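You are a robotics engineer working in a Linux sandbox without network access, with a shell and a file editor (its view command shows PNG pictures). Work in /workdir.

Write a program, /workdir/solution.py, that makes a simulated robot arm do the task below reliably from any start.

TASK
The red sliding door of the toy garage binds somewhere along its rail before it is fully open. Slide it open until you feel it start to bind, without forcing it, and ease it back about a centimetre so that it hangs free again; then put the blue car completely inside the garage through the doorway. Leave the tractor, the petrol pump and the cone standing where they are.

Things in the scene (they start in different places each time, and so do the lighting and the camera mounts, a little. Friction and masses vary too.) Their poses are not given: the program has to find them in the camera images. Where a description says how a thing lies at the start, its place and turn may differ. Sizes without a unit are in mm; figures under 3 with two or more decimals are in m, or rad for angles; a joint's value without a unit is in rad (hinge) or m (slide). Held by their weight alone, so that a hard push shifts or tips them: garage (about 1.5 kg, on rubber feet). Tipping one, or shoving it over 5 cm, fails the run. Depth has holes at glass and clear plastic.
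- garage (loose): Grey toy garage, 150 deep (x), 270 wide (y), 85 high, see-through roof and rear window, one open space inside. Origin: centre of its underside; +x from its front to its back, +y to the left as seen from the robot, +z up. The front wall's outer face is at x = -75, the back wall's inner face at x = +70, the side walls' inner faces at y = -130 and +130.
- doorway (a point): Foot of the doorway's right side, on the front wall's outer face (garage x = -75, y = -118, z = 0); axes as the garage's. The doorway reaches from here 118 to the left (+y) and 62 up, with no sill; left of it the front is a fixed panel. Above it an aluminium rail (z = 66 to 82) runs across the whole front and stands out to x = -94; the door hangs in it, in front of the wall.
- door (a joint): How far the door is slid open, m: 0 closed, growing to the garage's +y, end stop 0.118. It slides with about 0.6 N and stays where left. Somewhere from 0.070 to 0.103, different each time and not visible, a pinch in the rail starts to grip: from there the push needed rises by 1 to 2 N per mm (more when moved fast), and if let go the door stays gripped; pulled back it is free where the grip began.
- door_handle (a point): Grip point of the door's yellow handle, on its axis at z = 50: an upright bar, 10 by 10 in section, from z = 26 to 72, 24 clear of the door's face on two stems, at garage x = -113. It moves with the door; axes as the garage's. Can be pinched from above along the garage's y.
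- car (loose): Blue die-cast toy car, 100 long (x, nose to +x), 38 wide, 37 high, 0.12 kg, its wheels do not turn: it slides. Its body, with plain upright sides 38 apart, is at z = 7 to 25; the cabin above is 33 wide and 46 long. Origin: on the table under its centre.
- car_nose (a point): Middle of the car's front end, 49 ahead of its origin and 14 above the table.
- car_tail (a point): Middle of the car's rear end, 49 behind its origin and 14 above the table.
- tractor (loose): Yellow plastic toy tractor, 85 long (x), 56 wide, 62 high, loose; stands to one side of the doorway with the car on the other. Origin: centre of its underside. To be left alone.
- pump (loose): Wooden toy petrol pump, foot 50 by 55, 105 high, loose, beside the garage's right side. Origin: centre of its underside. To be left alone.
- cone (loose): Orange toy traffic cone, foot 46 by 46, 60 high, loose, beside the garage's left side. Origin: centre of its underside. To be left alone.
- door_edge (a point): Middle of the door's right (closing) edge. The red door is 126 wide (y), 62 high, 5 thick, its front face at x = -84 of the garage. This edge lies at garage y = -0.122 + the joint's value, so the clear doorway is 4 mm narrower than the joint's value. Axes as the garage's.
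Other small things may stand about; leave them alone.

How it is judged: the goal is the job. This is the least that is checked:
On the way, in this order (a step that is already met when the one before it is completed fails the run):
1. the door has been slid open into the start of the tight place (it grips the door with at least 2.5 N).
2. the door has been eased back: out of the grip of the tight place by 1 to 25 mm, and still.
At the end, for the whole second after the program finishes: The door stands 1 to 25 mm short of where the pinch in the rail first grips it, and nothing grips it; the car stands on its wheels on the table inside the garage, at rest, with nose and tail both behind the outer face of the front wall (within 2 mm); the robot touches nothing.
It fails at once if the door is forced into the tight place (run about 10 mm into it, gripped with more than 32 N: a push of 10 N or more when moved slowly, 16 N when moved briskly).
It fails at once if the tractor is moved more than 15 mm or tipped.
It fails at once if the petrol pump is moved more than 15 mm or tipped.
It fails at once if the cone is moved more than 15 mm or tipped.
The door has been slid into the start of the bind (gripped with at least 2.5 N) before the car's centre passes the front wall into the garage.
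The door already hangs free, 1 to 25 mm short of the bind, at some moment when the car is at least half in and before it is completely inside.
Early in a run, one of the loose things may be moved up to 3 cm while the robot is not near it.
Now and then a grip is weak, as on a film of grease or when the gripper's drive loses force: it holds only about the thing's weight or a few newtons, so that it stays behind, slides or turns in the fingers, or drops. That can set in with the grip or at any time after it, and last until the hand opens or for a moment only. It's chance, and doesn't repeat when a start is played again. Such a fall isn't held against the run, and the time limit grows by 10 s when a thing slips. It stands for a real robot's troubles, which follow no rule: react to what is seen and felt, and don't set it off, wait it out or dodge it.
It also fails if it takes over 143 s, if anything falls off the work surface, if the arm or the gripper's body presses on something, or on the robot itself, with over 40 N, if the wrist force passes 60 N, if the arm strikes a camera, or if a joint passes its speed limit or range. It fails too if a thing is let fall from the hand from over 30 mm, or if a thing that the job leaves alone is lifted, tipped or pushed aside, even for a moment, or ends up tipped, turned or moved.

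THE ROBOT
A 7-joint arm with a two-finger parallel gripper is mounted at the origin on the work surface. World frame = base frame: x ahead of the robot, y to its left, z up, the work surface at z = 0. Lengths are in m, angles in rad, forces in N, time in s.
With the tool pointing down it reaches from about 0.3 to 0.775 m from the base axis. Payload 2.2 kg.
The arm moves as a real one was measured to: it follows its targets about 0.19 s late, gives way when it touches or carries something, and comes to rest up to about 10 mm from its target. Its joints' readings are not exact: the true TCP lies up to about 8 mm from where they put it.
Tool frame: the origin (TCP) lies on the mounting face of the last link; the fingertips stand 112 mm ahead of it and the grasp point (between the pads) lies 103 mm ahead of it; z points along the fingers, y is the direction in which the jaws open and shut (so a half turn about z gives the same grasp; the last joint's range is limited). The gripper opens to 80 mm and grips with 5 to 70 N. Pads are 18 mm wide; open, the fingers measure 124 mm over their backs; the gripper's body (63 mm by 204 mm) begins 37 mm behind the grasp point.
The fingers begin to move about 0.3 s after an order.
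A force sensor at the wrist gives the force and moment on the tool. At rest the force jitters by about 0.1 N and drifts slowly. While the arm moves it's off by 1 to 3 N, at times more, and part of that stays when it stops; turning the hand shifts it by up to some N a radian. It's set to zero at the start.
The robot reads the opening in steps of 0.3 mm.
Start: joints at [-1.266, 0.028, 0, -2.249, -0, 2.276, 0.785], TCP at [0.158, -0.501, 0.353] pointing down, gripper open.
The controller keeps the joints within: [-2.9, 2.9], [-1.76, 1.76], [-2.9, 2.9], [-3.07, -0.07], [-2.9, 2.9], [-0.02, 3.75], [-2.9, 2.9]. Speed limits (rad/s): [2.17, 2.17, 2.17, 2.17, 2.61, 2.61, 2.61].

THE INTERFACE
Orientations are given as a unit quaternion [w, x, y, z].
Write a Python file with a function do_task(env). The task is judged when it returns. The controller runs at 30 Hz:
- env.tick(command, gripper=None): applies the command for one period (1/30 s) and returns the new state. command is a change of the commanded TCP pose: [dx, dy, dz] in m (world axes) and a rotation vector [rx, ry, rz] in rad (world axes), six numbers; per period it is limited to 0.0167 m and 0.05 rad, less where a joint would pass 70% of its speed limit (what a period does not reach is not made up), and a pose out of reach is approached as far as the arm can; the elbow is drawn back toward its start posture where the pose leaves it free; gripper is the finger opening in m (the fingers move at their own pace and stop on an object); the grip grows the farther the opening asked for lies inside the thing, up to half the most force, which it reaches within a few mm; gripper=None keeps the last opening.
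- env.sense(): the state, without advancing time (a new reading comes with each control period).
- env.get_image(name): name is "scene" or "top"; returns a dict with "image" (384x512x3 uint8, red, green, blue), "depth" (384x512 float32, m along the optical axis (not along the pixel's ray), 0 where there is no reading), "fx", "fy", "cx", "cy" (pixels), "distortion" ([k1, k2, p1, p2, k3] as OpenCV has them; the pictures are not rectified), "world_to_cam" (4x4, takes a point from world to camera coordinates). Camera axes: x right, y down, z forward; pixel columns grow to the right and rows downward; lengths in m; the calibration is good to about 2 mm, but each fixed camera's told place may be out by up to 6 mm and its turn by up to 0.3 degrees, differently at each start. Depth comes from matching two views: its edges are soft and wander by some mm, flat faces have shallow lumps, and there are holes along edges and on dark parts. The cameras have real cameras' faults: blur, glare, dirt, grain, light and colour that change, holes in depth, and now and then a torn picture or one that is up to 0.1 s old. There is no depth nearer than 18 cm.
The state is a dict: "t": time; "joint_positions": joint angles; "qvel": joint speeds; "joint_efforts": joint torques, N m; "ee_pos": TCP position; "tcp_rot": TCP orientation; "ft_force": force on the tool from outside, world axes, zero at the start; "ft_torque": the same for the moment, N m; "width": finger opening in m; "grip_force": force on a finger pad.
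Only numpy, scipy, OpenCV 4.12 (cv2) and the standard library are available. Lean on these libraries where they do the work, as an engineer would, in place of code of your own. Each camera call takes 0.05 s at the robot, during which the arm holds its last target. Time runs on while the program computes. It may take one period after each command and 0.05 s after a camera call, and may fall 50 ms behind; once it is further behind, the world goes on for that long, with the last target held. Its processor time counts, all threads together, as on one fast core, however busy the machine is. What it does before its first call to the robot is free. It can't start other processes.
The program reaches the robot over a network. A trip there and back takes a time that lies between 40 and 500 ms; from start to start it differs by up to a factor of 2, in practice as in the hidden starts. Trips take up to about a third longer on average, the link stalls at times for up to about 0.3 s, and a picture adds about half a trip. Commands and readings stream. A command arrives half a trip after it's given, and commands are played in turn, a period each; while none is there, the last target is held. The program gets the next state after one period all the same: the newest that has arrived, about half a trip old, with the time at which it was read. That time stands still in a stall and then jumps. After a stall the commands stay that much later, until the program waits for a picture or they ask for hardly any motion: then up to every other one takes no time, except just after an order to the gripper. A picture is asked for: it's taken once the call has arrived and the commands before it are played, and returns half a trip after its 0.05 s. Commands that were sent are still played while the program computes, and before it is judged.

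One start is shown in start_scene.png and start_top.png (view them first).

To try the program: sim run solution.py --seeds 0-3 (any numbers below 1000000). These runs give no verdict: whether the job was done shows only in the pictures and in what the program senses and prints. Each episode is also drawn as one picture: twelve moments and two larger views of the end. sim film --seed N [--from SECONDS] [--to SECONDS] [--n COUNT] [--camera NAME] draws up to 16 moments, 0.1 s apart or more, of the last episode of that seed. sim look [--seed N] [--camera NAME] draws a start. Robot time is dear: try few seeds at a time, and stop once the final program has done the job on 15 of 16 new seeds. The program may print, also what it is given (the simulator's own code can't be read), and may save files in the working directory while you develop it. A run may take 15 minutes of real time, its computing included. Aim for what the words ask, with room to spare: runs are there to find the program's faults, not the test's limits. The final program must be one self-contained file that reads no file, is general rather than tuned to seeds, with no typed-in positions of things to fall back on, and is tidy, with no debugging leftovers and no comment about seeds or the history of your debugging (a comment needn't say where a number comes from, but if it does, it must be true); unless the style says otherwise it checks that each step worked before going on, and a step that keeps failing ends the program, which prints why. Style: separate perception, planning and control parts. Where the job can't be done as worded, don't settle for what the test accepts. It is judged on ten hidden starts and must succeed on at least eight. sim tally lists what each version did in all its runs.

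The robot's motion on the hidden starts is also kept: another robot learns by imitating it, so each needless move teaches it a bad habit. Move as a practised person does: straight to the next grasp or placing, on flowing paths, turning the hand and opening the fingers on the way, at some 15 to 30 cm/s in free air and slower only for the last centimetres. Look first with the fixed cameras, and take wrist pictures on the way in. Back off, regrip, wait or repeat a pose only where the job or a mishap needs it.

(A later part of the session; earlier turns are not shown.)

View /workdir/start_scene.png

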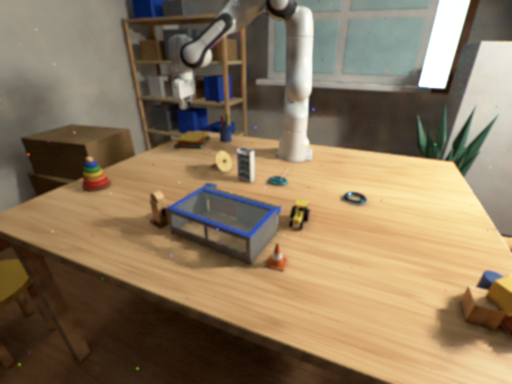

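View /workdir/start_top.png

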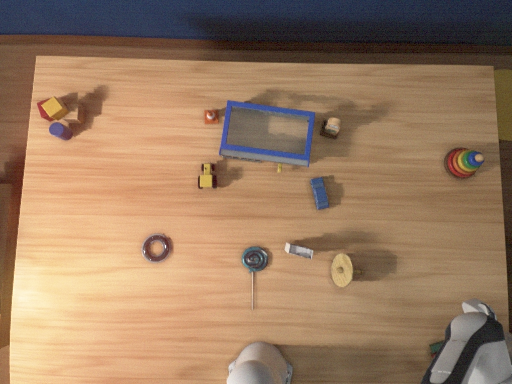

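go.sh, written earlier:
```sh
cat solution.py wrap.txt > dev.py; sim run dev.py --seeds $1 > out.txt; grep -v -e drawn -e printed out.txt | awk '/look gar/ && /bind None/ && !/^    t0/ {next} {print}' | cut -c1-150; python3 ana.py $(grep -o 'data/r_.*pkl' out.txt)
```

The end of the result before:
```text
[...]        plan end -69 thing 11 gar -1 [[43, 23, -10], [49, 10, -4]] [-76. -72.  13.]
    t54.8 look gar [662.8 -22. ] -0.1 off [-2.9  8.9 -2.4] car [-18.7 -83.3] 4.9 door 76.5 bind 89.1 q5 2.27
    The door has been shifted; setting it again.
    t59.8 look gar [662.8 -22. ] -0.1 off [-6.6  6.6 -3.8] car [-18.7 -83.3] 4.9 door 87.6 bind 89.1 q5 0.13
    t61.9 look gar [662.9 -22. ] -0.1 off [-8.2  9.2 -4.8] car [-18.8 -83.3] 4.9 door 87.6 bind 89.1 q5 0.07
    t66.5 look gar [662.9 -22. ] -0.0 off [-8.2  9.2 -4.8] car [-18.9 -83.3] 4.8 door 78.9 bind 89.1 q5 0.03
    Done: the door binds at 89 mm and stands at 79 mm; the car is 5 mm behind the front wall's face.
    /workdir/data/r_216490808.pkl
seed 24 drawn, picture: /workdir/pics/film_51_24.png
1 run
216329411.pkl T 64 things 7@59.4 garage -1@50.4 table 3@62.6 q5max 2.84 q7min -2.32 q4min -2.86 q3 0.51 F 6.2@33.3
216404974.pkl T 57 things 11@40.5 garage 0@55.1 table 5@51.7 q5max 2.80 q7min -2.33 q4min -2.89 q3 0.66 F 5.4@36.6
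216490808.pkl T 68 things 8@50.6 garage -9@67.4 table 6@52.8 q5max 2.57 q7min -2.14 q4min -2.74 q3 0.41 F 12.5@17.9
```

```bash
cd /workdir && cat -n solution.py
```

```bash
cd /workdir && cat go.sh wrap.txt; sim tally | tail -40
```

```text
     1	"""Slide the garage door open to where it binds, ease it back, and put the car inside.
     2	
     3	The hand is too big to carry the car through the doorway. So the car is set down in
     4	front of it and pushed in with the shut fingers, at the end with the hand laid over far
     5	enough to reach under the rail.
     6	
     7	Parts: known shapes, perception, planning, control, and the task that ties them together.
     8	Lengths are in m, angles in rad. "Tip" is the point midway between the fingertips.
     9	"""
    10	from collections import deque
    11	from dataclasses import dataclass
    12	
    13	import cv2
    14	import numpy as np
    15	from scipy.ndimage import map_coordinates
    16	from scipy.optimize import least_squares, minimize
    17	from scipy.signal import convolve
    18	from scipy.signal.windows import hann
    19	from scipy.spatial import ConvexHull
    20	from scipy.spatial.transform import Rotation, Slerp
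    21	
    22	MM = 1e-3
    23	PERIOD = 1 / 30
    24	UP = np.array([0.0, 0.0, 1.0])
    25	
    26	
    27	class Failure(Exception):
    28	    """A step did not work."""
    29	
    30	
    31	# ======================================================================== known shapes
    32	
    33	# The garage, in its own frame.
    34	ROOF_Z = 0.085
    35	ROOF_HALF = (0.075, 0.135)
    36	ROOF_RIM = 0.016
    37	FRONT_X = -0.075
    38	RAIL_X = -0.094
    39	JAMB_Y = -0.118
    40	DOOR_EDGE_Y = -0.122            # with the door shut
    41	HANDLE_X = -0.113
    42	HANDLE_Y = -0.059               # with the door shut
    43	HANDLE_WIDTH = 0.010
    44	BIND_RANGE = (0.070, 0.103)
    45	DOOR_STOP = 0.118
    46	
    47	CAR_HALF = (0.050, 0.019)
    48	CAR_BODY_TOP = 0.025
    49	CAR_TOP = 0.037
    50	
    51	# The hand, in the tool frame.
    52	TIP = np.array([0.0, 0.0, 0.112])
    53	CAP = np.array([0.0046, 0.0023, -0.1846])   # where the dark disc on top of the wrist appears
    54	CAP_RADIUS = 0.032
    55	FACE_X = 0.019                  # the broad face of the hand's body
    56	OUTLINE_SWELL = 0.0035          # how much longer the hand looks in depth than it is
    57	UPRIGHT_SAG = 0.0043            # how much lower the upright hand is than the joints say
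    58	
    59	
    60	def mirrored(corners):
    61	    """Corners given in mm for one quadrant, mirrored in x and y."""
    62	    return MM * np.array([(i * x, j * y, z) for x, y, z in corners for i in (1, -1) for j in (1, -1)])
    63	
    64	
    65	TIP_CORNERS = mirrored([(8, 14, 111)])
    66	LEADING_CORNER = TIP_CORNERS[0]
    67	SHUT_FINGERS = mirrored([(9, 15, 112), (9, 15, 92), (10.5, 26, 75), (10.5, 26, 66)])
    68	HAND_BODY = mirrored([(16, 96, 66), (19, 102, 57), (21, 101, 10), (18, 90, -8), (31.5, 12, 0)])
    69	WRIST_KNOB = mirrored([(30, 88, -3), (30, 88, -40)])
    70	WRIST_RADIUS = 0.047
    71	WRIST_SPAN = (-0.180, -0.005)
    72	
    73	
    74	@dataclass
    75	class Placement:
    76	    """Where a thing stands on the table."""
    77	    xy: np.ndarray
    78	    yaw: float
    79	
    80	    @property
    81	    def rot(self):
    82	        return Rotation.from_rotvec(self.yaw * UP)
    83	
    84	    def to_world(self, points):
    85	        return self.rot.apply(points) + np.r_[self.xy, 0.0]
    86	
    87	    def to_local(self, points):
    88	        return self.rot.inv().apply(points - np.r_[self.xy, 0.0])
    89	
    90	    def relative_to(self, other):
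    91	        """This placement in the other's frame; the car's two ends are not told apart."""
    92	        yaw = (self.yaw - other.yaw + np.pi / 2) % np.pi - np.pi / 2
    93	        return Placement(other.to_local(np.r_[self.xy, 0.0])[:2], yaw)
    94	
    95	
    96	@dataclass
    97	class Pose:
    98	    """Place of the tip and turn of the tool."""
    99	    tip: np.ndarray
   100	    rot: Rotation
   101	
   102	    def to_world(self, points):
   103	        return self.rot.apply(points - TIP) + self.tip
   104	
   105	    def to_local(self, points):
   106	        return self.rot.inv().apply(points - self.tip) + TIP
   107	
   108	    def shifted(self, shift):
   109	        return Pose(self.tip + shift, self.rot)
   110	
   111	    def moved(self, change):
   112	        """Changed by a shift and a rotation vector, both in world axes."""
   113	        return Pose(self.tip + change[:3], Rotation.from_rotvec(change[3:]) * self.rot)
   114	
   115	    def minus(self, other):
   116	        return np.r_[self.tip - other.tip, (self.rot * other.rot.inv()).as_rotvec()]
   117	
   118	    def at_height(self, z):
   119	        return Pose(np.r_[self.tip[:2], z], self.rot)
   120	
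   121	
   122	# ========================================================================== perception
   123	
   124	class TopCamera:
   125	    """The top camera's geometry, with its told pose corrected so that the table is z = 0."""
   126	
   127	    def __init__(self, frame):
   128	        self.matrix = np.array([[frame["fx"], 0, frame["cx"]], [0, frame["fy"], frame["cy"]], [0, 0, 1]])
   129	        self.distortion = np.asarray(frame["distortion"], float)
   130	        rows, cols = frame["depth"].shape
   131	        pixels = np.mgrid[:cols, :rows].T.reshape(-1, 1, 2).astype(float)
   132	        flat = cv2.undistortPoints(pixels, self.matrix, self.distortion).reshape(rows, cols, 2)
   133	        self.rays = np.dstack([flat, np.ones((rows, cols))])
   134	        to_world = np.linalg.inv(frame["world_to_cam"])
   135	        self.rot, self.place = to_world[:3, :3], to_world[:3, 3]
   136	        self._level(frame["depth"])
   137	
   138	    def _level(self, depth):
   139	        points = self.cloud(depth)[::3, ::3].reshape(-1, 3)
   140	        points = points[(np.hypot(points[:, 0] - 0.5, points[:, 1]) < 0.4) & (np.abs(points[:, 2]) < 0.02)]
   141	        if len(points) < 500:
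   142	            raise Failure("the table is not seen")
   143	        terms = np.c_[points[:, :2] - self.place[:2], np.ones(len(points))]
   144	        slope_x, slope_y, height = least_squares(lambda c: terms @ c - points[:, 2], np.zeros(3),
   145	                                                 loss="cauchy", f_scale=6 * MM).x
   146	        self.rot = Rotation.from_rotvec([-slope_y, slope_x, 0]).as_matrix() @ self.rot
   147	        self.place = self.place - height * UP
   148	
   149	    def cloud(self, depth):
   150	        """World point of each pixel; NaN where there is no depth."""
   151	        return (self.rays * np.where(depth > 0, depth, np.nan)[..., None]) @ self.rot.T + self.place
   152	
   153	    def project(self, points):
   154	        local = (points - self.place) @ self.rot
   155	        x, y = local[..., 0] / local[..., 2], local[..., 1] / local[..., 2]
   156	        k1, k2, p1, p2, k3 = self.distortion
   157	        r2 = x * x + y * y
   158	        radial = 1 + r2 * (k1 + r2 * (k2 + r2 * k3))
   159	        bent = np.stack([x * radial + 2 * p1 * x * y + p2 * (r2 + 2 * x * x),
   160	                         y * radial + 2 * p2 * x * y + p1 * (r2 + 2 * y * y)], -1)
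   161	        return (bent * np.diag(self.matrix)[:2] + self.matrix[:2, 2]).astype(np.float32)
   162	
   163	
   164	class Picture:
   165	    """One frame of the top camera, with the pixels marked that the robot hides."""
   166	
   167	    def __init__(self, camera, frame, hand):
   168	        self.camera = camera
   169	        self.colour = frame["image"].astype(np.float32)
   170	        self.cloud = camera.cloud(cv2.medianBlur(frame["depth"], 3))
   171	        self.height = self.cloud[..., 2]
   172	        red, green, blue = cv2.split(cv2.GaussianBlur(self.colour, (0, 0), 0.6))
   173	        other = np.maximum(red, green)
   174	        self.blueness = (blue - other) / (blue + other + 10)
   175	        robot = cv2.morphologyEx((self.height > 0.15).astype(np.uint8), cv2.MORPH_CLOSE, np.ones((9, 9)))
   176	        for part in (SHUT_FINGERS, HAND_BODY, WRIST_KNOB):
   177	            cv2.fillConvexPoly(robot, cv2.convexHull(camera.project(hand.to_world(part))).astype(np.int32), 1)
   178	        self.hidden = cv2.dilate(robot, np.ones((7, 7)))
   179	
   180	    def sample(self, layer, points):
   181	        """Values of a per-pixel layer where a grid of world points is seen."""
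   182	        return cv2.remap(layer.astype(np.float32), self.camera.project(points), None, cv2.INTER_LINEAR)
   183	
   184	
   185	def grid(half_x, half_y, step):
   186	    """Points of a centred rectangle at z = 0, indexed [x, y]."""
   187	    nx, ny = round(half_x / step), round(half_y / step)
   188	    x, y = np.mgrid[-nx:nx + 1, -ny:ny + 1] * step
   189	    return np.dstack([x, y, np.zeros_like(x)])
   190	
   191	
   192	def beyond_box(points, half):
   193	    """How far points lie outside a centred rectangle (negative inside)."""
   194	    return np.maximum(np.abs(points[..., 0]) - half[0], np.abs(points[..., 1]) - half[1])
   195	
   196	
   197	def match_outline(evidence, step, outline, reach, yaws):
   198	    """Best place of a flat shape in an evidence map (+1 part of it, -1 not, 0 unknown).
   199	
   200	    outline gives the signed distance of points from the shape, and reach bounds its size.
   201	    Returns the placement from the map's middle, the share of the shape that is in view,
   202	    and how well that share agrees (-1 to 1).
   203	    """
   204	    def weights(points):
   205	        gap = outline(points)
   206	        return -np.tanh(gap / (2 * MM)) * np.clip((10 * MM - gap) / (4 * MM), 0, 1)
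   207	
   208	    coarse = np.ascontiguousarray(cv2.blur(evidence, (3, 3))[::2, ::2], np.float32)
   209	    middle = (np.array(evidence.shape) - 1) / 2
   210	    stencil = grid(reach, reach, 2 * step)
   211	    border = len(stencil) // 2
   212	    padded = cv2.copyMakeBorder(coarse, *[border] * 4, cv2.BORDER_CONSTANT)
   213	    best, guess = -np.inf, None
   214	    for yaw in yaws:
   215	        turned = stencil @ Rotation.from_rotvec(yaw * UP).as_matrix()
   216	        scores = cv2.matchTemplate(padded, weights(turned).astype(np.float32), cv2.TM_CCORR)
   217	        _, score, _, (col, row) = cv2.minMaxLoc(scores)
   218	        if score > best:
   219	            best, guess = score, np.r_[(2 * np.array([row, col]) - middle) * step, yaw * reach]
   220	
   221	    smooth = cv2.GaussianBlur(evidence.astype(np.float32), (0, 0), 1)
   222	    points = grid(reach, reach, step).reshape(-1, 3)
   223	    points = points[np.abs(weights(points)) > 0.01]
   224	    weight = weights(points)
   225	
   226	    def seen(p, layer):
   227	        at = Placement(p[:2], p[2] / reach).to_world(points)[:, :2]
   228	        return map_coordinates(layer, (at / step + middle).T, order=1)
   229	
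   230	    fit = minimize(lambda p: -weight @ seen(p, smooth), guess, method="Nelder-Mead",
   231	                   options={"initial_simplex": guess + 3 * MM * (np.eye(4, 3) - 0.25), "xatol": 0.2 * MM, "fatol": np.inf}).x
   232	    inner = seen(fit, evidence)[weight > 0.5]
   233	    in_view = np.abs(inner).sum()
   234	    return Placement(fit[:2], fit[2] / reach), in_view / len(inner), inner.sum() / max(in_view, 1e-9)
   235	
   236	
   237	def blue_evidence(picture, points, level):
   238	    """+1 where blue, -1 where not, 0 where the robot is in the way."""
   239	    evidence = np.clip((picture.sample(picture.blueness, points) - level) / 0.08, -1, 1)
   240	    return evidence * (picture.sample(picture.hidden, points) < 0.5)
   241	
   242	
   243	def rim_outline(points):
   244	    return np.abs(beyond_box(points, ROOF_HALF) + ROOF_RIM / 2) - ROOF_RIM / 2
   245	
   246	
   247	def blue_levels(picture):
   248	    """The blueness of the table and of the roof's rim, in this light."""
   249	    table = picture.blueness[np.abs(picture.height) < 0.01]
   250	    raised = picture.blueness[np.abs(picture.height - ROOF_Z) < 0.008]
   251	    if len(raised) < 100:
   252	        raise Failure("nothing is as high as the garage")
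   253	    return np.median(table), np.percentile(raised, 85)
   254	
   255	
   256	def find_garage(picture, last=None):
   257	    """The garage from the blue rim of its roof; its front faces the robot."""
   258	    if last is None:
   259	        centre, half, yaws = np.array([0.6, 0.0]), (0.32, 0.5), np.radians(np.arange(-48, 49, 4))
   260	    else:
   261	        centre, half, yaws = last.xy, (0.17, 0.2), last.yaw + np.radians(np.arange(-12, 13, 4))
   262	    step = 2 * MM
   263	    evidence = blue_evidence(picture, grid(*half, step) + np.r_[centre, ROOF_Z], np.mean(blue_levels(picture)))
   264	    found, share, agreement = match_outline(evidence, step, rim_outline, 0.17, yaws)
   265	    if share < 0.3 or agreement < 0.7:
   266	        return None
   267	    return Placement(found.xy + centre, found.yaw)
   268	
   269	
   270	def find_door(picture, garage):
   271	    """How far the door is open, from its handle, which stands out in front of the rail."""
   272	    near = picture.cloud[(np.abs(picture.height - 0.06) < 0.02) & (picture.hidden == 0)]
   273	    x, y, _ = garage.to_local(near).T
   274	    opening = y[np.abs(x - HANDLE_X) < 0.009] - HANDLE_Y
   275	    opening = opening[(opening > -0.015) & (opening < DOOR_STOP + 0.005)]
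   276	    if len(opening) < 4:
   277	        return None
   278	    opening = opening[np.abs(opening - np.median(opening)) < 0.012]
   279	    return opening.mean() if len(opening) >= 4 else None
   280	
   281	
   282	def find_car(picture, garage):
   283	    """The car from its colour, outside or through the clear roof, and the share of it in view."""
   284	    step, height = 2 * MM, 0.022
   285	    area = Placement(garage.to_world([-0.11, 0, 0])[:2], garage.yaw)
   286	    local = grid(0.2, 0.3, step)
   287	    points = area.to_world(local.reshape(-1, 3)).reshape(local.shape) + height * UP
   288	    eye = picture.camera.place
   289	    at_roof = eye + (points - eye) * (eye[2] - ROOF_Z) / (eye[2] - height)
   290	    at_roof = garage.to_local(at_roof.reshape(-1, 3)).reshape(local.shape)
   291	    under_rail = beyond_box(at_roof - [(RAIL_X + FRONT_X) / 2, 0, 0], (0.014, ROOF_HALF[1] + 0.005)) < 0
   292	    covered = under_rail | (rim_outline(at_roof) < 0.005)
   293	    table, rim = blue_levels(picture)
   294	    evidence = blue_evidence(picture, points, table + 0.42 * (rim - table)) * ~covered
   295	    found, share, agreement = match_outline(evidence, step, lambda p: beyond_box(p, CAR_HALF), 0.064,
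   296	                                            np.radians(np.arange(-90, 90, 6)))
   297	    if share < 0.35 or agreement < 0.7:
   298	        return None, 0.0
   299	    return Placement(area.to_world(np.r_[found.xy, 0])[:2], garage.yaw + found.yaw), share
   300	
   301	
   302	def find_things(picture, garage, car, known):
   303	    """Points on top of the things to be left alone; known ones are kept where now hidden."""
   304	    points = picture.cloud[(picture.height > 0.012) & (picture.hidden == 0)]
< truncated lines 305-826 >
...idth - HANDLE_WIDTH, 0) / 2
   827	
   828	    def pose_at(self, opening):
   829	        return self.grasp.shifted((opening + HANDLE_Y - self.garage.to_local(self.grasp.tip)[1]) * self.along)
   830	
   831	    def feel_for_bind(self):
   832	        """Open the door until it resists. Returns the opening at which that began."""
   833	        arm = self.arm
   834	        samples = []
   835	
   836	        def binding():
   837	            samples.append((self.opening - self.play, -arm.force @ self.along))
   838	            at, push = np.array(samples).T
   839	            free = push[(at < at[-1] - 0.005) & (at > at[-1] - 0.020)]
   840	            rise = push[-1] - np.median(free if len(free) > 3 else push)
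   841	            early = at[-1] < BIND_RANGE[0] - 0.005
   842	            return arm.width < HANDLE_WIDTH / 2 or rise > self.BIND_FORCE * (2.5 if early else 1)
   843	
   844	        legs = [(self.pose_at(DOOR_STOP + 0.012), self.FEEL_SPEED)]
   845	        if self.opening < BIND_RANGE[0] - 0.012:
   846	            legs.insert(0, (self.pose_at(BIND_RANGE[0] - 0.010), 0.07))
   847	        ran_through = arm.move(legs, binding, trim=False)
   848	        at, push = np.array(samples).T
   849	        if ran_through or arm.width < HANDLE_WIDTH / 2 or at[-1] < BIND_RANGE[0] - 0.005:
   850	            arm.give_way()
   851	            raise Failure("the door was not felt to bind where it should")
   852	        return ramp_start(at, push)
   853	
   854	    def ease_to(self, opening):
   855	        arm = self.arm
   856	        goal = self.pose_at(opening - self.BACKLASH)
   857	        for _ in range(4):
   858	            arm.move([(goal, 0.05)], trim=False, smoothing=0.25)
   859	            arm.wait(0.2, trim=False)
   860	            arm.come_to_rest()
   861	            miss = opening - self.opening - self.play
   862	            if -2.5 * MM < miss < 4 * MM:
   863	                return
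   864	            goal = goal.shifted(np.clip(miss, -8 * MM, 4 * MM) * self.along)
   865	        raise Failure("the door does not come back")
   866	
   867	
   868	def ramp_start(at, push):
   869	    """Where the last stretch of a force record turns from level to rising."""
   870	    last = at > at[-1] - 0.018
   871	    at, push = at[last], push[last]
   872	
   873	    def misfit(start):
   874	        terms = np.c_[np.ones(len(at)), np.maximum(at - start, 0)]
   875	        return np.sum((terms @ np.linalg.lstsq(terms, push, rcond=None)[0] - push) ** 2)
   876	
   877	    return min(at[-1] - MM * np.arange(1, 9, 0.5), key=misfit)
   878	
   879	
   880	# ================================================================================ task
   881	
   882	class Job:
   883	    """What is known of the scene, and the steps of the task."""
   884	
   885	    TRIES = 4
   886	
   887	    def __init__(self, env):
   888	        self.arm = Arm(env)
   889	        self.home = self.arm.target
   890	        self.camera = self.garage = self.car = None
   891	        self.door = self.bind = None
   892	        self.things = np.empty((0, 3))
   893	
   894	    def run(self):
   895	        self.look(need_door=True, need_car=True)
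   896	        self.attempt("opening the door", self.set_door)
   897	        self.attempt("parking the car", self.park_car)
   898	        if not self.bind - 0.022 < self.door < self.bind - 0.002:
   899	            print("The door has been shifted; setting it again.")
   900	            self.stand_hand_up()
   901	            self.attempt("setting the door again", self.set_door)
   902	            self.arm.move([(self.arm.target.at_height(HOVER_Z), BRISK)])
   903	        print(f"Done: the door binds at {self.bind / MM:.0f} mm and stands at {self.door / MM:.0f} mm; "
   904	              f"the car is {self.depth_inside() / MM:.0f} mm behind the front wall's face.")
   905	
   906	    def attempt(self, name, step):
   907	        for tries_left in reversed(range(self.TRIES)):
   908	            try:
   909	                return step()
   910	            except Failure as failure:
   911	                print(f"Trouble {name}: {failure}.")
   912	                self.withdraw()
   913	                if not tries_left:
   914	                    raise Failure(f"{name} keeps failing") from failure
   915	
   916	    # ------------------------------------------------------------------------ looking
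   917	
   918	    def look(self, sight_hand=None, need_door=False, need_car=False):
   919	        """Bring up to date whatever the top camera sees, trying again after a bad picture."""
   920	        arm = self.arm
   921	        for _ in range(4):
   922	            frame = arm.picture()
   923	            self.camera = self.camera or TopCamera(frame)
   924	            picture = Picture(self.camera, frame, arm.pose)
   925	            garage = find_garage(picture, self.garage)
   926	            if garage is None:
   927	                missing = ["garage"]
   928	                continue
   929	            door = find_door(picture, garage)
   930	            car, share = find_car(picture, garage)
   931	            error = sight_hand(picture, arm.pose) if sight_hand else np.zeros(3)
   932	            missing = [name for name, lacking in (("door's handle", need_door and door is None),
   933	                                                  ("car", need_car and car is None),
   934	                                                  ("hand", error is None or np.linalg.norm(error) > 0.03)) if lacking]
   935	            if not missing:
   936	                break
   937	        else:
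   938	            raise Failure(f"the {missing[0]} is not seen")
   939	        arm.correct(error)
   940	        self.garage = garage
   941	        if door is not None and (self.bind is None and need_door or
   942	                                 (need_door or arm.rolled_over) and abs(door - self.door) > 0.006):
   943	            self.door = door
   944	        if need_car or share > 0.8:
   945	            self.car = car
   946	        self.things = find_things(picture, garage, self.car, self.things)
   947	
   948	    def car_tail(self):
   949	        return self.car.relative_to(self.garage).to_world([-CAR_HALF[0], 0, 0])
   950	
   951	    def depth_inside(self):
   952	        """How far the car's hindmost corner is behind the front wall's outer face."""
   953	        return self.car_tail()[0] - CAR_HALF[1] * abs(np.sin(self.car.yaw - self.garage.yaw)) - FRONT_X
   954	
   955	    def lined_up(self):
   956	        """Whether pushing will do: the nose is through the doorway, or is headed cleanly for it."""
   957	        car = self.car.relative_to(self.garage)
   958	        nose = car.to_world([CAR_HALF[0], 0, 0])
   959	        fits = JAMB_Y + CAR_HALF[1] + 0.004 < nose[1] < DOOR_EDGE_Y + self.door - CAR_HALF[1] - 0.004
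   960	        return nose[0] > FRONT_X + 0.005 or (fits and abs(car.yaw) < 0.12 and nose[0] > RAIL_X - 0.02)
   961	
   962	    def expect_car(self, x):
   963	        self.car = Placement(self.garage.to_world([x, lane_y(self.door), 0])[:2], self.garage.yaw)
   964	
   965	    # --------------------------------------------------------------------------- door
   966	
   967	    def set_door(self):
   968	        """Grasp the handle, find the bind unless it is known, and leave the door short of it."""
   969	        arm = self.arm
   970	        hover = handle_pose(self.garage, self.door).at_height(HOVER_Z)
   971	        over = Pose(hover.tip + 0.25 * (arm.target.tip - hover.tip), hover.rot)
   972	        arm.grip(0.04)
   973	        arm.move([(over.at_height(min(arm.target.tip[2], 0.18)), FAST), (hover, FAST)], smoothing=0.8)
   974	        arm.wait(0.2)
   975	        self.look(sight_upright_hand)
   976	        grasp = handle_pose(self.garage, self.door)
   977	        arm.reach([(grasp.at_height(0.09), BRISK), (grasp, SLOW)])
   978	        arm.pinch(HANDLE_WIDTH - 0.004, HANDLE_WIDTH + 0.005)
   979	
   980	        slide = DoorSlide(arm, self.garage)
   981	        if self.bind is None:
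   982	            self.bind = slide.feel_for_bind()
   983	        slide.ease_to(self.bind - EASE_BACK)
   984	        self.door = slide.opening + slide.play
   985	        held = arm.width
   986	        arm.grip(0.07)
   987	        arm.wait(PERIOD, trim=False)
   988	        self.look()
   989	        arm.await_release(held)
   990	
   991	    # ---------------------------------------------------------------------------- car
   992	
   993	    def park_car(self):
   994	        if not self.lined_up():
   995	            self.stand_hand_up()
   996	            self.bring_car()
   997	        if not self.arm.rolled_over:
   998	            if self.car_tail()[0] < UPRIGHT.end_x - 0.015:
   999	                self.push_upright()
  1000	            self.lay_hand_over()
  1001	        for give in (0.010, 0.004, 0.001):
  1002	            if self.depth_inside() > 0:
  1003	                return
  1004	            self.push_laid_over(give)
  1005	        if self.depth_inside() <= 0:
  1006	            raise Failure("the car does not go in all the way")
  1007	
  1008	    def bring_car(self):
  1009	        """Pick the car up and set it down in front of the doorway."""
  1010	        arm = self.arm
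  1011	        grasp = cabin_pose(self.garage, self.car)
  1012	        clear = arm.target.shifted(self.garage.rot.apply([-0.008, 0, 0])).at_height(max(arm.target.tip[2], HOVER_Z))
  1013	        approach = [(clear, 0.16), (grasp.at_height(HOVER_Z - 0.005), 0.25)]
  1014	        for _ in range(self.TRIES):
  1015	            arm.grip(0.065)
  1016	            if not arm.wait(2.0, lambda: arm.width > 0.012):
  1017	                raise Failure("the fingers do not open")
  1018	            arm.reach([*approach, (grasp.at_height(0.052), BRISK), (grasp, SLOW)])
  1019	            arm.pinch(0.028, 0.043)
  1020	            if arm.carry(plan_carry(self.garage, self.door, grasp), 0.026):
  1021	                held = arm.width
  1022	                arm.grip(held + 0.013)
  1023	                arm.await_release(held)
  1024	                self.expect_car(SET_DOWN_X)
  1025	                return
  1026	            if np.linalg.norm(arm.pose.tip[:2] - grasp.tip[:2]) > 0.008:
  1027	                break
  1028	            print("The car stayed behind; gripping it again.")
  1029	            approach = []
  1030	        raise Failure("the car slipped from the fingers")
  1031	
  1032	    def plan_push(self, style, give=0.010):
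  1033	        push = plan_push(self.garage, self.door, self.things, self.car, style, give)
  1034	        if push.thing_gap < 0.003:
  1035	            raise Failure("there is no room to push without touching something")
  1036	        return push
  1037	
  1038	    def push_upright(self):
  1039	        """Push the car as far in as the rail lets an upright hand."""
  1040	        arm = self.arm
  1041	        push = self.plan_push(UPRIGHT)
  1042	        start = push.poses[0]
  1043	        clear_z = CAR_TOP + 0.012
  1044	
  1045	        def shut_when_clear():
  1046	            if arm.target.tip[2] > clear_z - 0.004 and np.linalg.norm(arm.target.tip[:2] - start.tip[:2]) < 0.05:
  1047	                arm.grip(0.0)
  1048	
  1049	        arm.reach([(arm.target.at_height(max(arm.target.tip[2], clear_z)), BRISK), (start.at_height(clear_z), BRISK),
  1050	                   (start, 0.05)], each_period=shut_when_clear, tolerance=4 * MM)
  1051	        arm.reach([(pose, 0.055) for pose in push.poses[1:]], limit=5.0, turn_rate=0.2)
  1052	        self.expect_car(push.end_x + CAR_HALF[0])
  1053	
  1054	    def lay_hand_over(self):
  1055	        arm = self.arm
  1056	        back = self.garage.rot.apply([-0.015, 0, 0])
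  1057	        behind_tail = self.garage.to_world(self.car_tail() - (0.035, 0, 0))
  1058	        clear = arm.target.shifted(back)
  1059	        arm.grip(0.0)
  1060	        way = [clear, clear.at_height(max(clear.tip[2], 0.05)), *plan_swing(self.garage, behind_tail)]
  1061	        arm.reach([(pose, BRISK) for pose in way], limit=12.0, turn_rate=0.5)
  1062	        arm.wait(0.3)
  1063	        if not arm.rolled_over:
  1064	            raise Failure("the forearm did not roll over")
  1065	        self.look(sight_tilted_hand, need_car=True)
  1066	
  1067	    def push_laid_over(self, give):
  1068	        """Reach under the rail and push the car home, then draw back and look."""
  1069	        arm = self.arm
  1070	        push = self.plan_push(LAID_OVER, give)
  1071	        start = push.poses[0]
  1072	        arm.reach([(start.at_height(0.055), BRISK), (start.shifted(0.015 * UP), 0.05), (start, 0.025)],
  1073	                  tolerance=2.5 * MM, turn_rate=0.4)
  1074	        inward = self.garage.rot.apply([1, 0, 0])
  1075	        arm.shove(push.poses[1:], inward)
  1076	        arm.move(plan_retreat(push, arm.target, inward), turn_rate=0.35)
  1077	        arm.wait(0.2)
  1078	        self.look(need_car=True)
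  1079	
  1080	    # ----------------------------------------------------------------------- recovery
  1081	
  1082	    def stand_hand_up(self):
  1083	        """Undo the laying over, if the hand is laid over."""
  1084	        arm = self.arm
  1085	        if arm.rolled_over:
  1086	            way = plan_swing(self.garage, arm.target.tip)[-2::-1]
  1087	            upright = hand_pose(self.garage, self.garage.to_local(way[-1].tip))
  1088	            arm.move([(pose, BRISK) for pose in (arm.target.at_height(HOVER_Z), *way, upright)], turn_rate=0.5)
  1089	            arm.wait(0.2)
  1090	            self.look(sight_upright_hand)
  1091	
  1092	    def withdraw(self):
  1093	        """Let go, get out of the camera's way and look again."""
  1094	        arm = self.arm
  1095	        arm.come_to_rest()
  1096	        arm.start_afresh()
  1097	        if arm.rolled_over:
  1098	            x, y, z = self.garage.to_local(arm.target.tip)
  1099	            back = Pose(self.garage.to_world([min(x, UPRIGHT.end_x - 0.025), y, z + 0.005]), arm.target.rot)
  1100	            view = plan_swing(self.garage, back.tip - self.garage.rot.apply([0.012, 0, 0]))[-1]
  1101	            arm.move([(back, SLOW), (back.at_height(view.tip[2]), BRISK), (view, BRISK)], turn_rate=0.4)
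  1102	            arm.wait(0.3)
  1103	            self.look(sight_tilted_hand, need_car=True)
  1104	            return
  1105	        arm.grip(min(arm.width + 0.015, 0.08))
  1106	        arm.wait(0.5, trim=False)
  1107	        up = arm.target.at_height(0.17)
  1108	        aside = Pose(up.tip + 0.5 * (self.home.tip - up.tip), self.garage.rot * hand_rotation(0, -0.5, 0))
  1109	        arm.move([(up, 0.15), (aside, FAST)], smoothing=0.6)
  1110	        arm.wait(0.2)
  1111	        self.look(need_door=True, need_car=True)
  1112	
  1113	
  1114	def do_task(env):
  1115	    try:
  1116	        Job(env).run()
  1117	    except Failure as failure:
  1118	        print(f"Stopped: {failure}.")
```

```text
cat solution.py wrap.txt > dev.py; sim run dev.py --seeds $1 > out.txt; grep -v -e drawn -e printed out.txt | awk '/look gar/ && /bind None/ && !/^    t0/ {next} {print}' | cut -c1-150; python3 ana.py $(grep -o 'data/r_.*pkl' out.txt)


# ---- development logging
import pickle as _pk, time as _time, traceback as _tb
np.set_printoptions(precision=4, suppress=True, linewidth=200)
_LOG={'steps':[],'pics':[],'marks':[]}
_step=Arm.step
def _s(self,pose,trim=True):
    _step(self,pose,trim);p=self.pose
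    _LOG['steps'].append(dict(self.state,target=pose.tip,trot=pose.rot.as_quat(),tip=p.tip,rot=p.rot.as_quat(),trim=self._trim.copy(),sent=np.r_[self._sent.tip,self._sent.rot.as_quat()]))
Arm.step=_s
_pic=Arm.picture
def _p(self):
    f=_pic(self);_LOG['pics'].append((f,self.state,self.offset.copy(),len(_LOG['steps'])));return f
Arm.picture=_p
_init=Job.__init__
def _i(self,env): _init(self,env);_LOG['job']=self
Job.__init__=_i
_look=Job.look
def _l(self,*a,**k):
    _look(self,*a,**k);c=self.car.relative_to(self.garage)
    print('t%.1f look gar'%self.arm.state['t'],(self.garage.xy/MM).round(1),'%.1f'%np.degrees(self.garage.yaw),'off',(self.arm.offset/MM).round(1),'car',(c.xy/MM).round(1),'%.1f'%np.degrees(c.yaw),'door %.1f'%(self.door/MM),'bind',self.bind and round(self.bind/MM,1),'q5 %.2f'%self.arm.state['joint_positions'][4])
Job.look=_l
_pp=plan_push
def plan_push(g,*a):
    p=_pp(g,*a);print('   plan end %.0f thing %.0f gar %.0f'%(p.end_x/MM,p.thing_gap/MM,p.garage_gap/MM),[(np.degrees((g.rot.inv()*x.rot*Rotation.from_euler("x",np.pi)).as_euler("ZXY"))[[2,0,1]]*[-1,1,1]).round().astype(int).tolist() for x in (p.poses[0],p.poses[-1])],(g.to_local(p.poses[-1].tip)/MM).round());return p
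_do=do_task
def do_task(env):
    try: _do(env)
    except Exception: print(_tb.format_exc())
    j=_LOG.pop('job');_LOG['garage']=j.garage and (j.garage.xy,j.garage.yaw);_LOG['things']=j.things;_LOG['door']=(j.door,j.bind)
    n='/workdir/data/r_%d.pkl'%(_time.time()*1000%1e9);_pk.dump(_LOG,open(n,'wb'));print(n)
versions 1-1: 2 runs
version 2, grab.py: 10 runs, on seeds 2-11; peak wrist force 0 N, highest fall 0 mm, largest shift of a thing to be left alone 0 mm
version 3, exp1.py: 1 runs, on seeds 5; peak wrist force 1 N, highest fall 0 mm, largest shift of a thing to be left alone 0 mm
version 4, exp2.py: 1 runs, on seeds 4; peak wrist force 1 N, highest fall 0 mm, largest shift of a thing to be left alone 0 mm
version 5, exp3.py: 8 runs, on seeds 12-19; peak wrist force 0 N, highest fall 0 mm, largest shift of a thing to be left alone 0 mm
version 6, dev.py: 2 runs, on seeds 0,8; peak wrist force 18 N, highest fall 0 mm, largest shift of a thing to be left alone 0 mm
version 7, dev.py: 4 runs, on seeds 1-4; peak wrist force 9 N, highest fall 1 mm, largest shift of a thing to be left alone 195 mm
version 8, dev.py: 2 runs, on seeds 0,8; peak wrist force 6 N, highest fall 0 mm, largest shift of a thing to be left alone 0 mm
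version 9, dev.py: 4 runs, on seeds 5-8; peak wrist force 14 N, highest fall 1 mm, largest shift of a thing to be left alone 0 mm
version 10, dev.py: 6 runs, on seeds 20-25; peak wrist force 8 N, highest fall 0 mm, largest shift of a thing to be left alone 0 mm
version 11, dev.py: 8 runs, on seeds 26-33; peak wrist force 11 N, highest fall 1 mm, largest shift of a thing to be left alone 0 mm
version 12, dev1.py: 2 runs, on seeds 8,30; peak wrist force 6 N, highest fall 12 mm, largest shift of a thing to be left alone 0 mm
version 13, dev2.py: 1 runs, on seeds 24; peak wrist force 8 N, highest fall 0 mm, largest shift of a thing to be left alone 0 mm
The program as it stands hasn't run.
```

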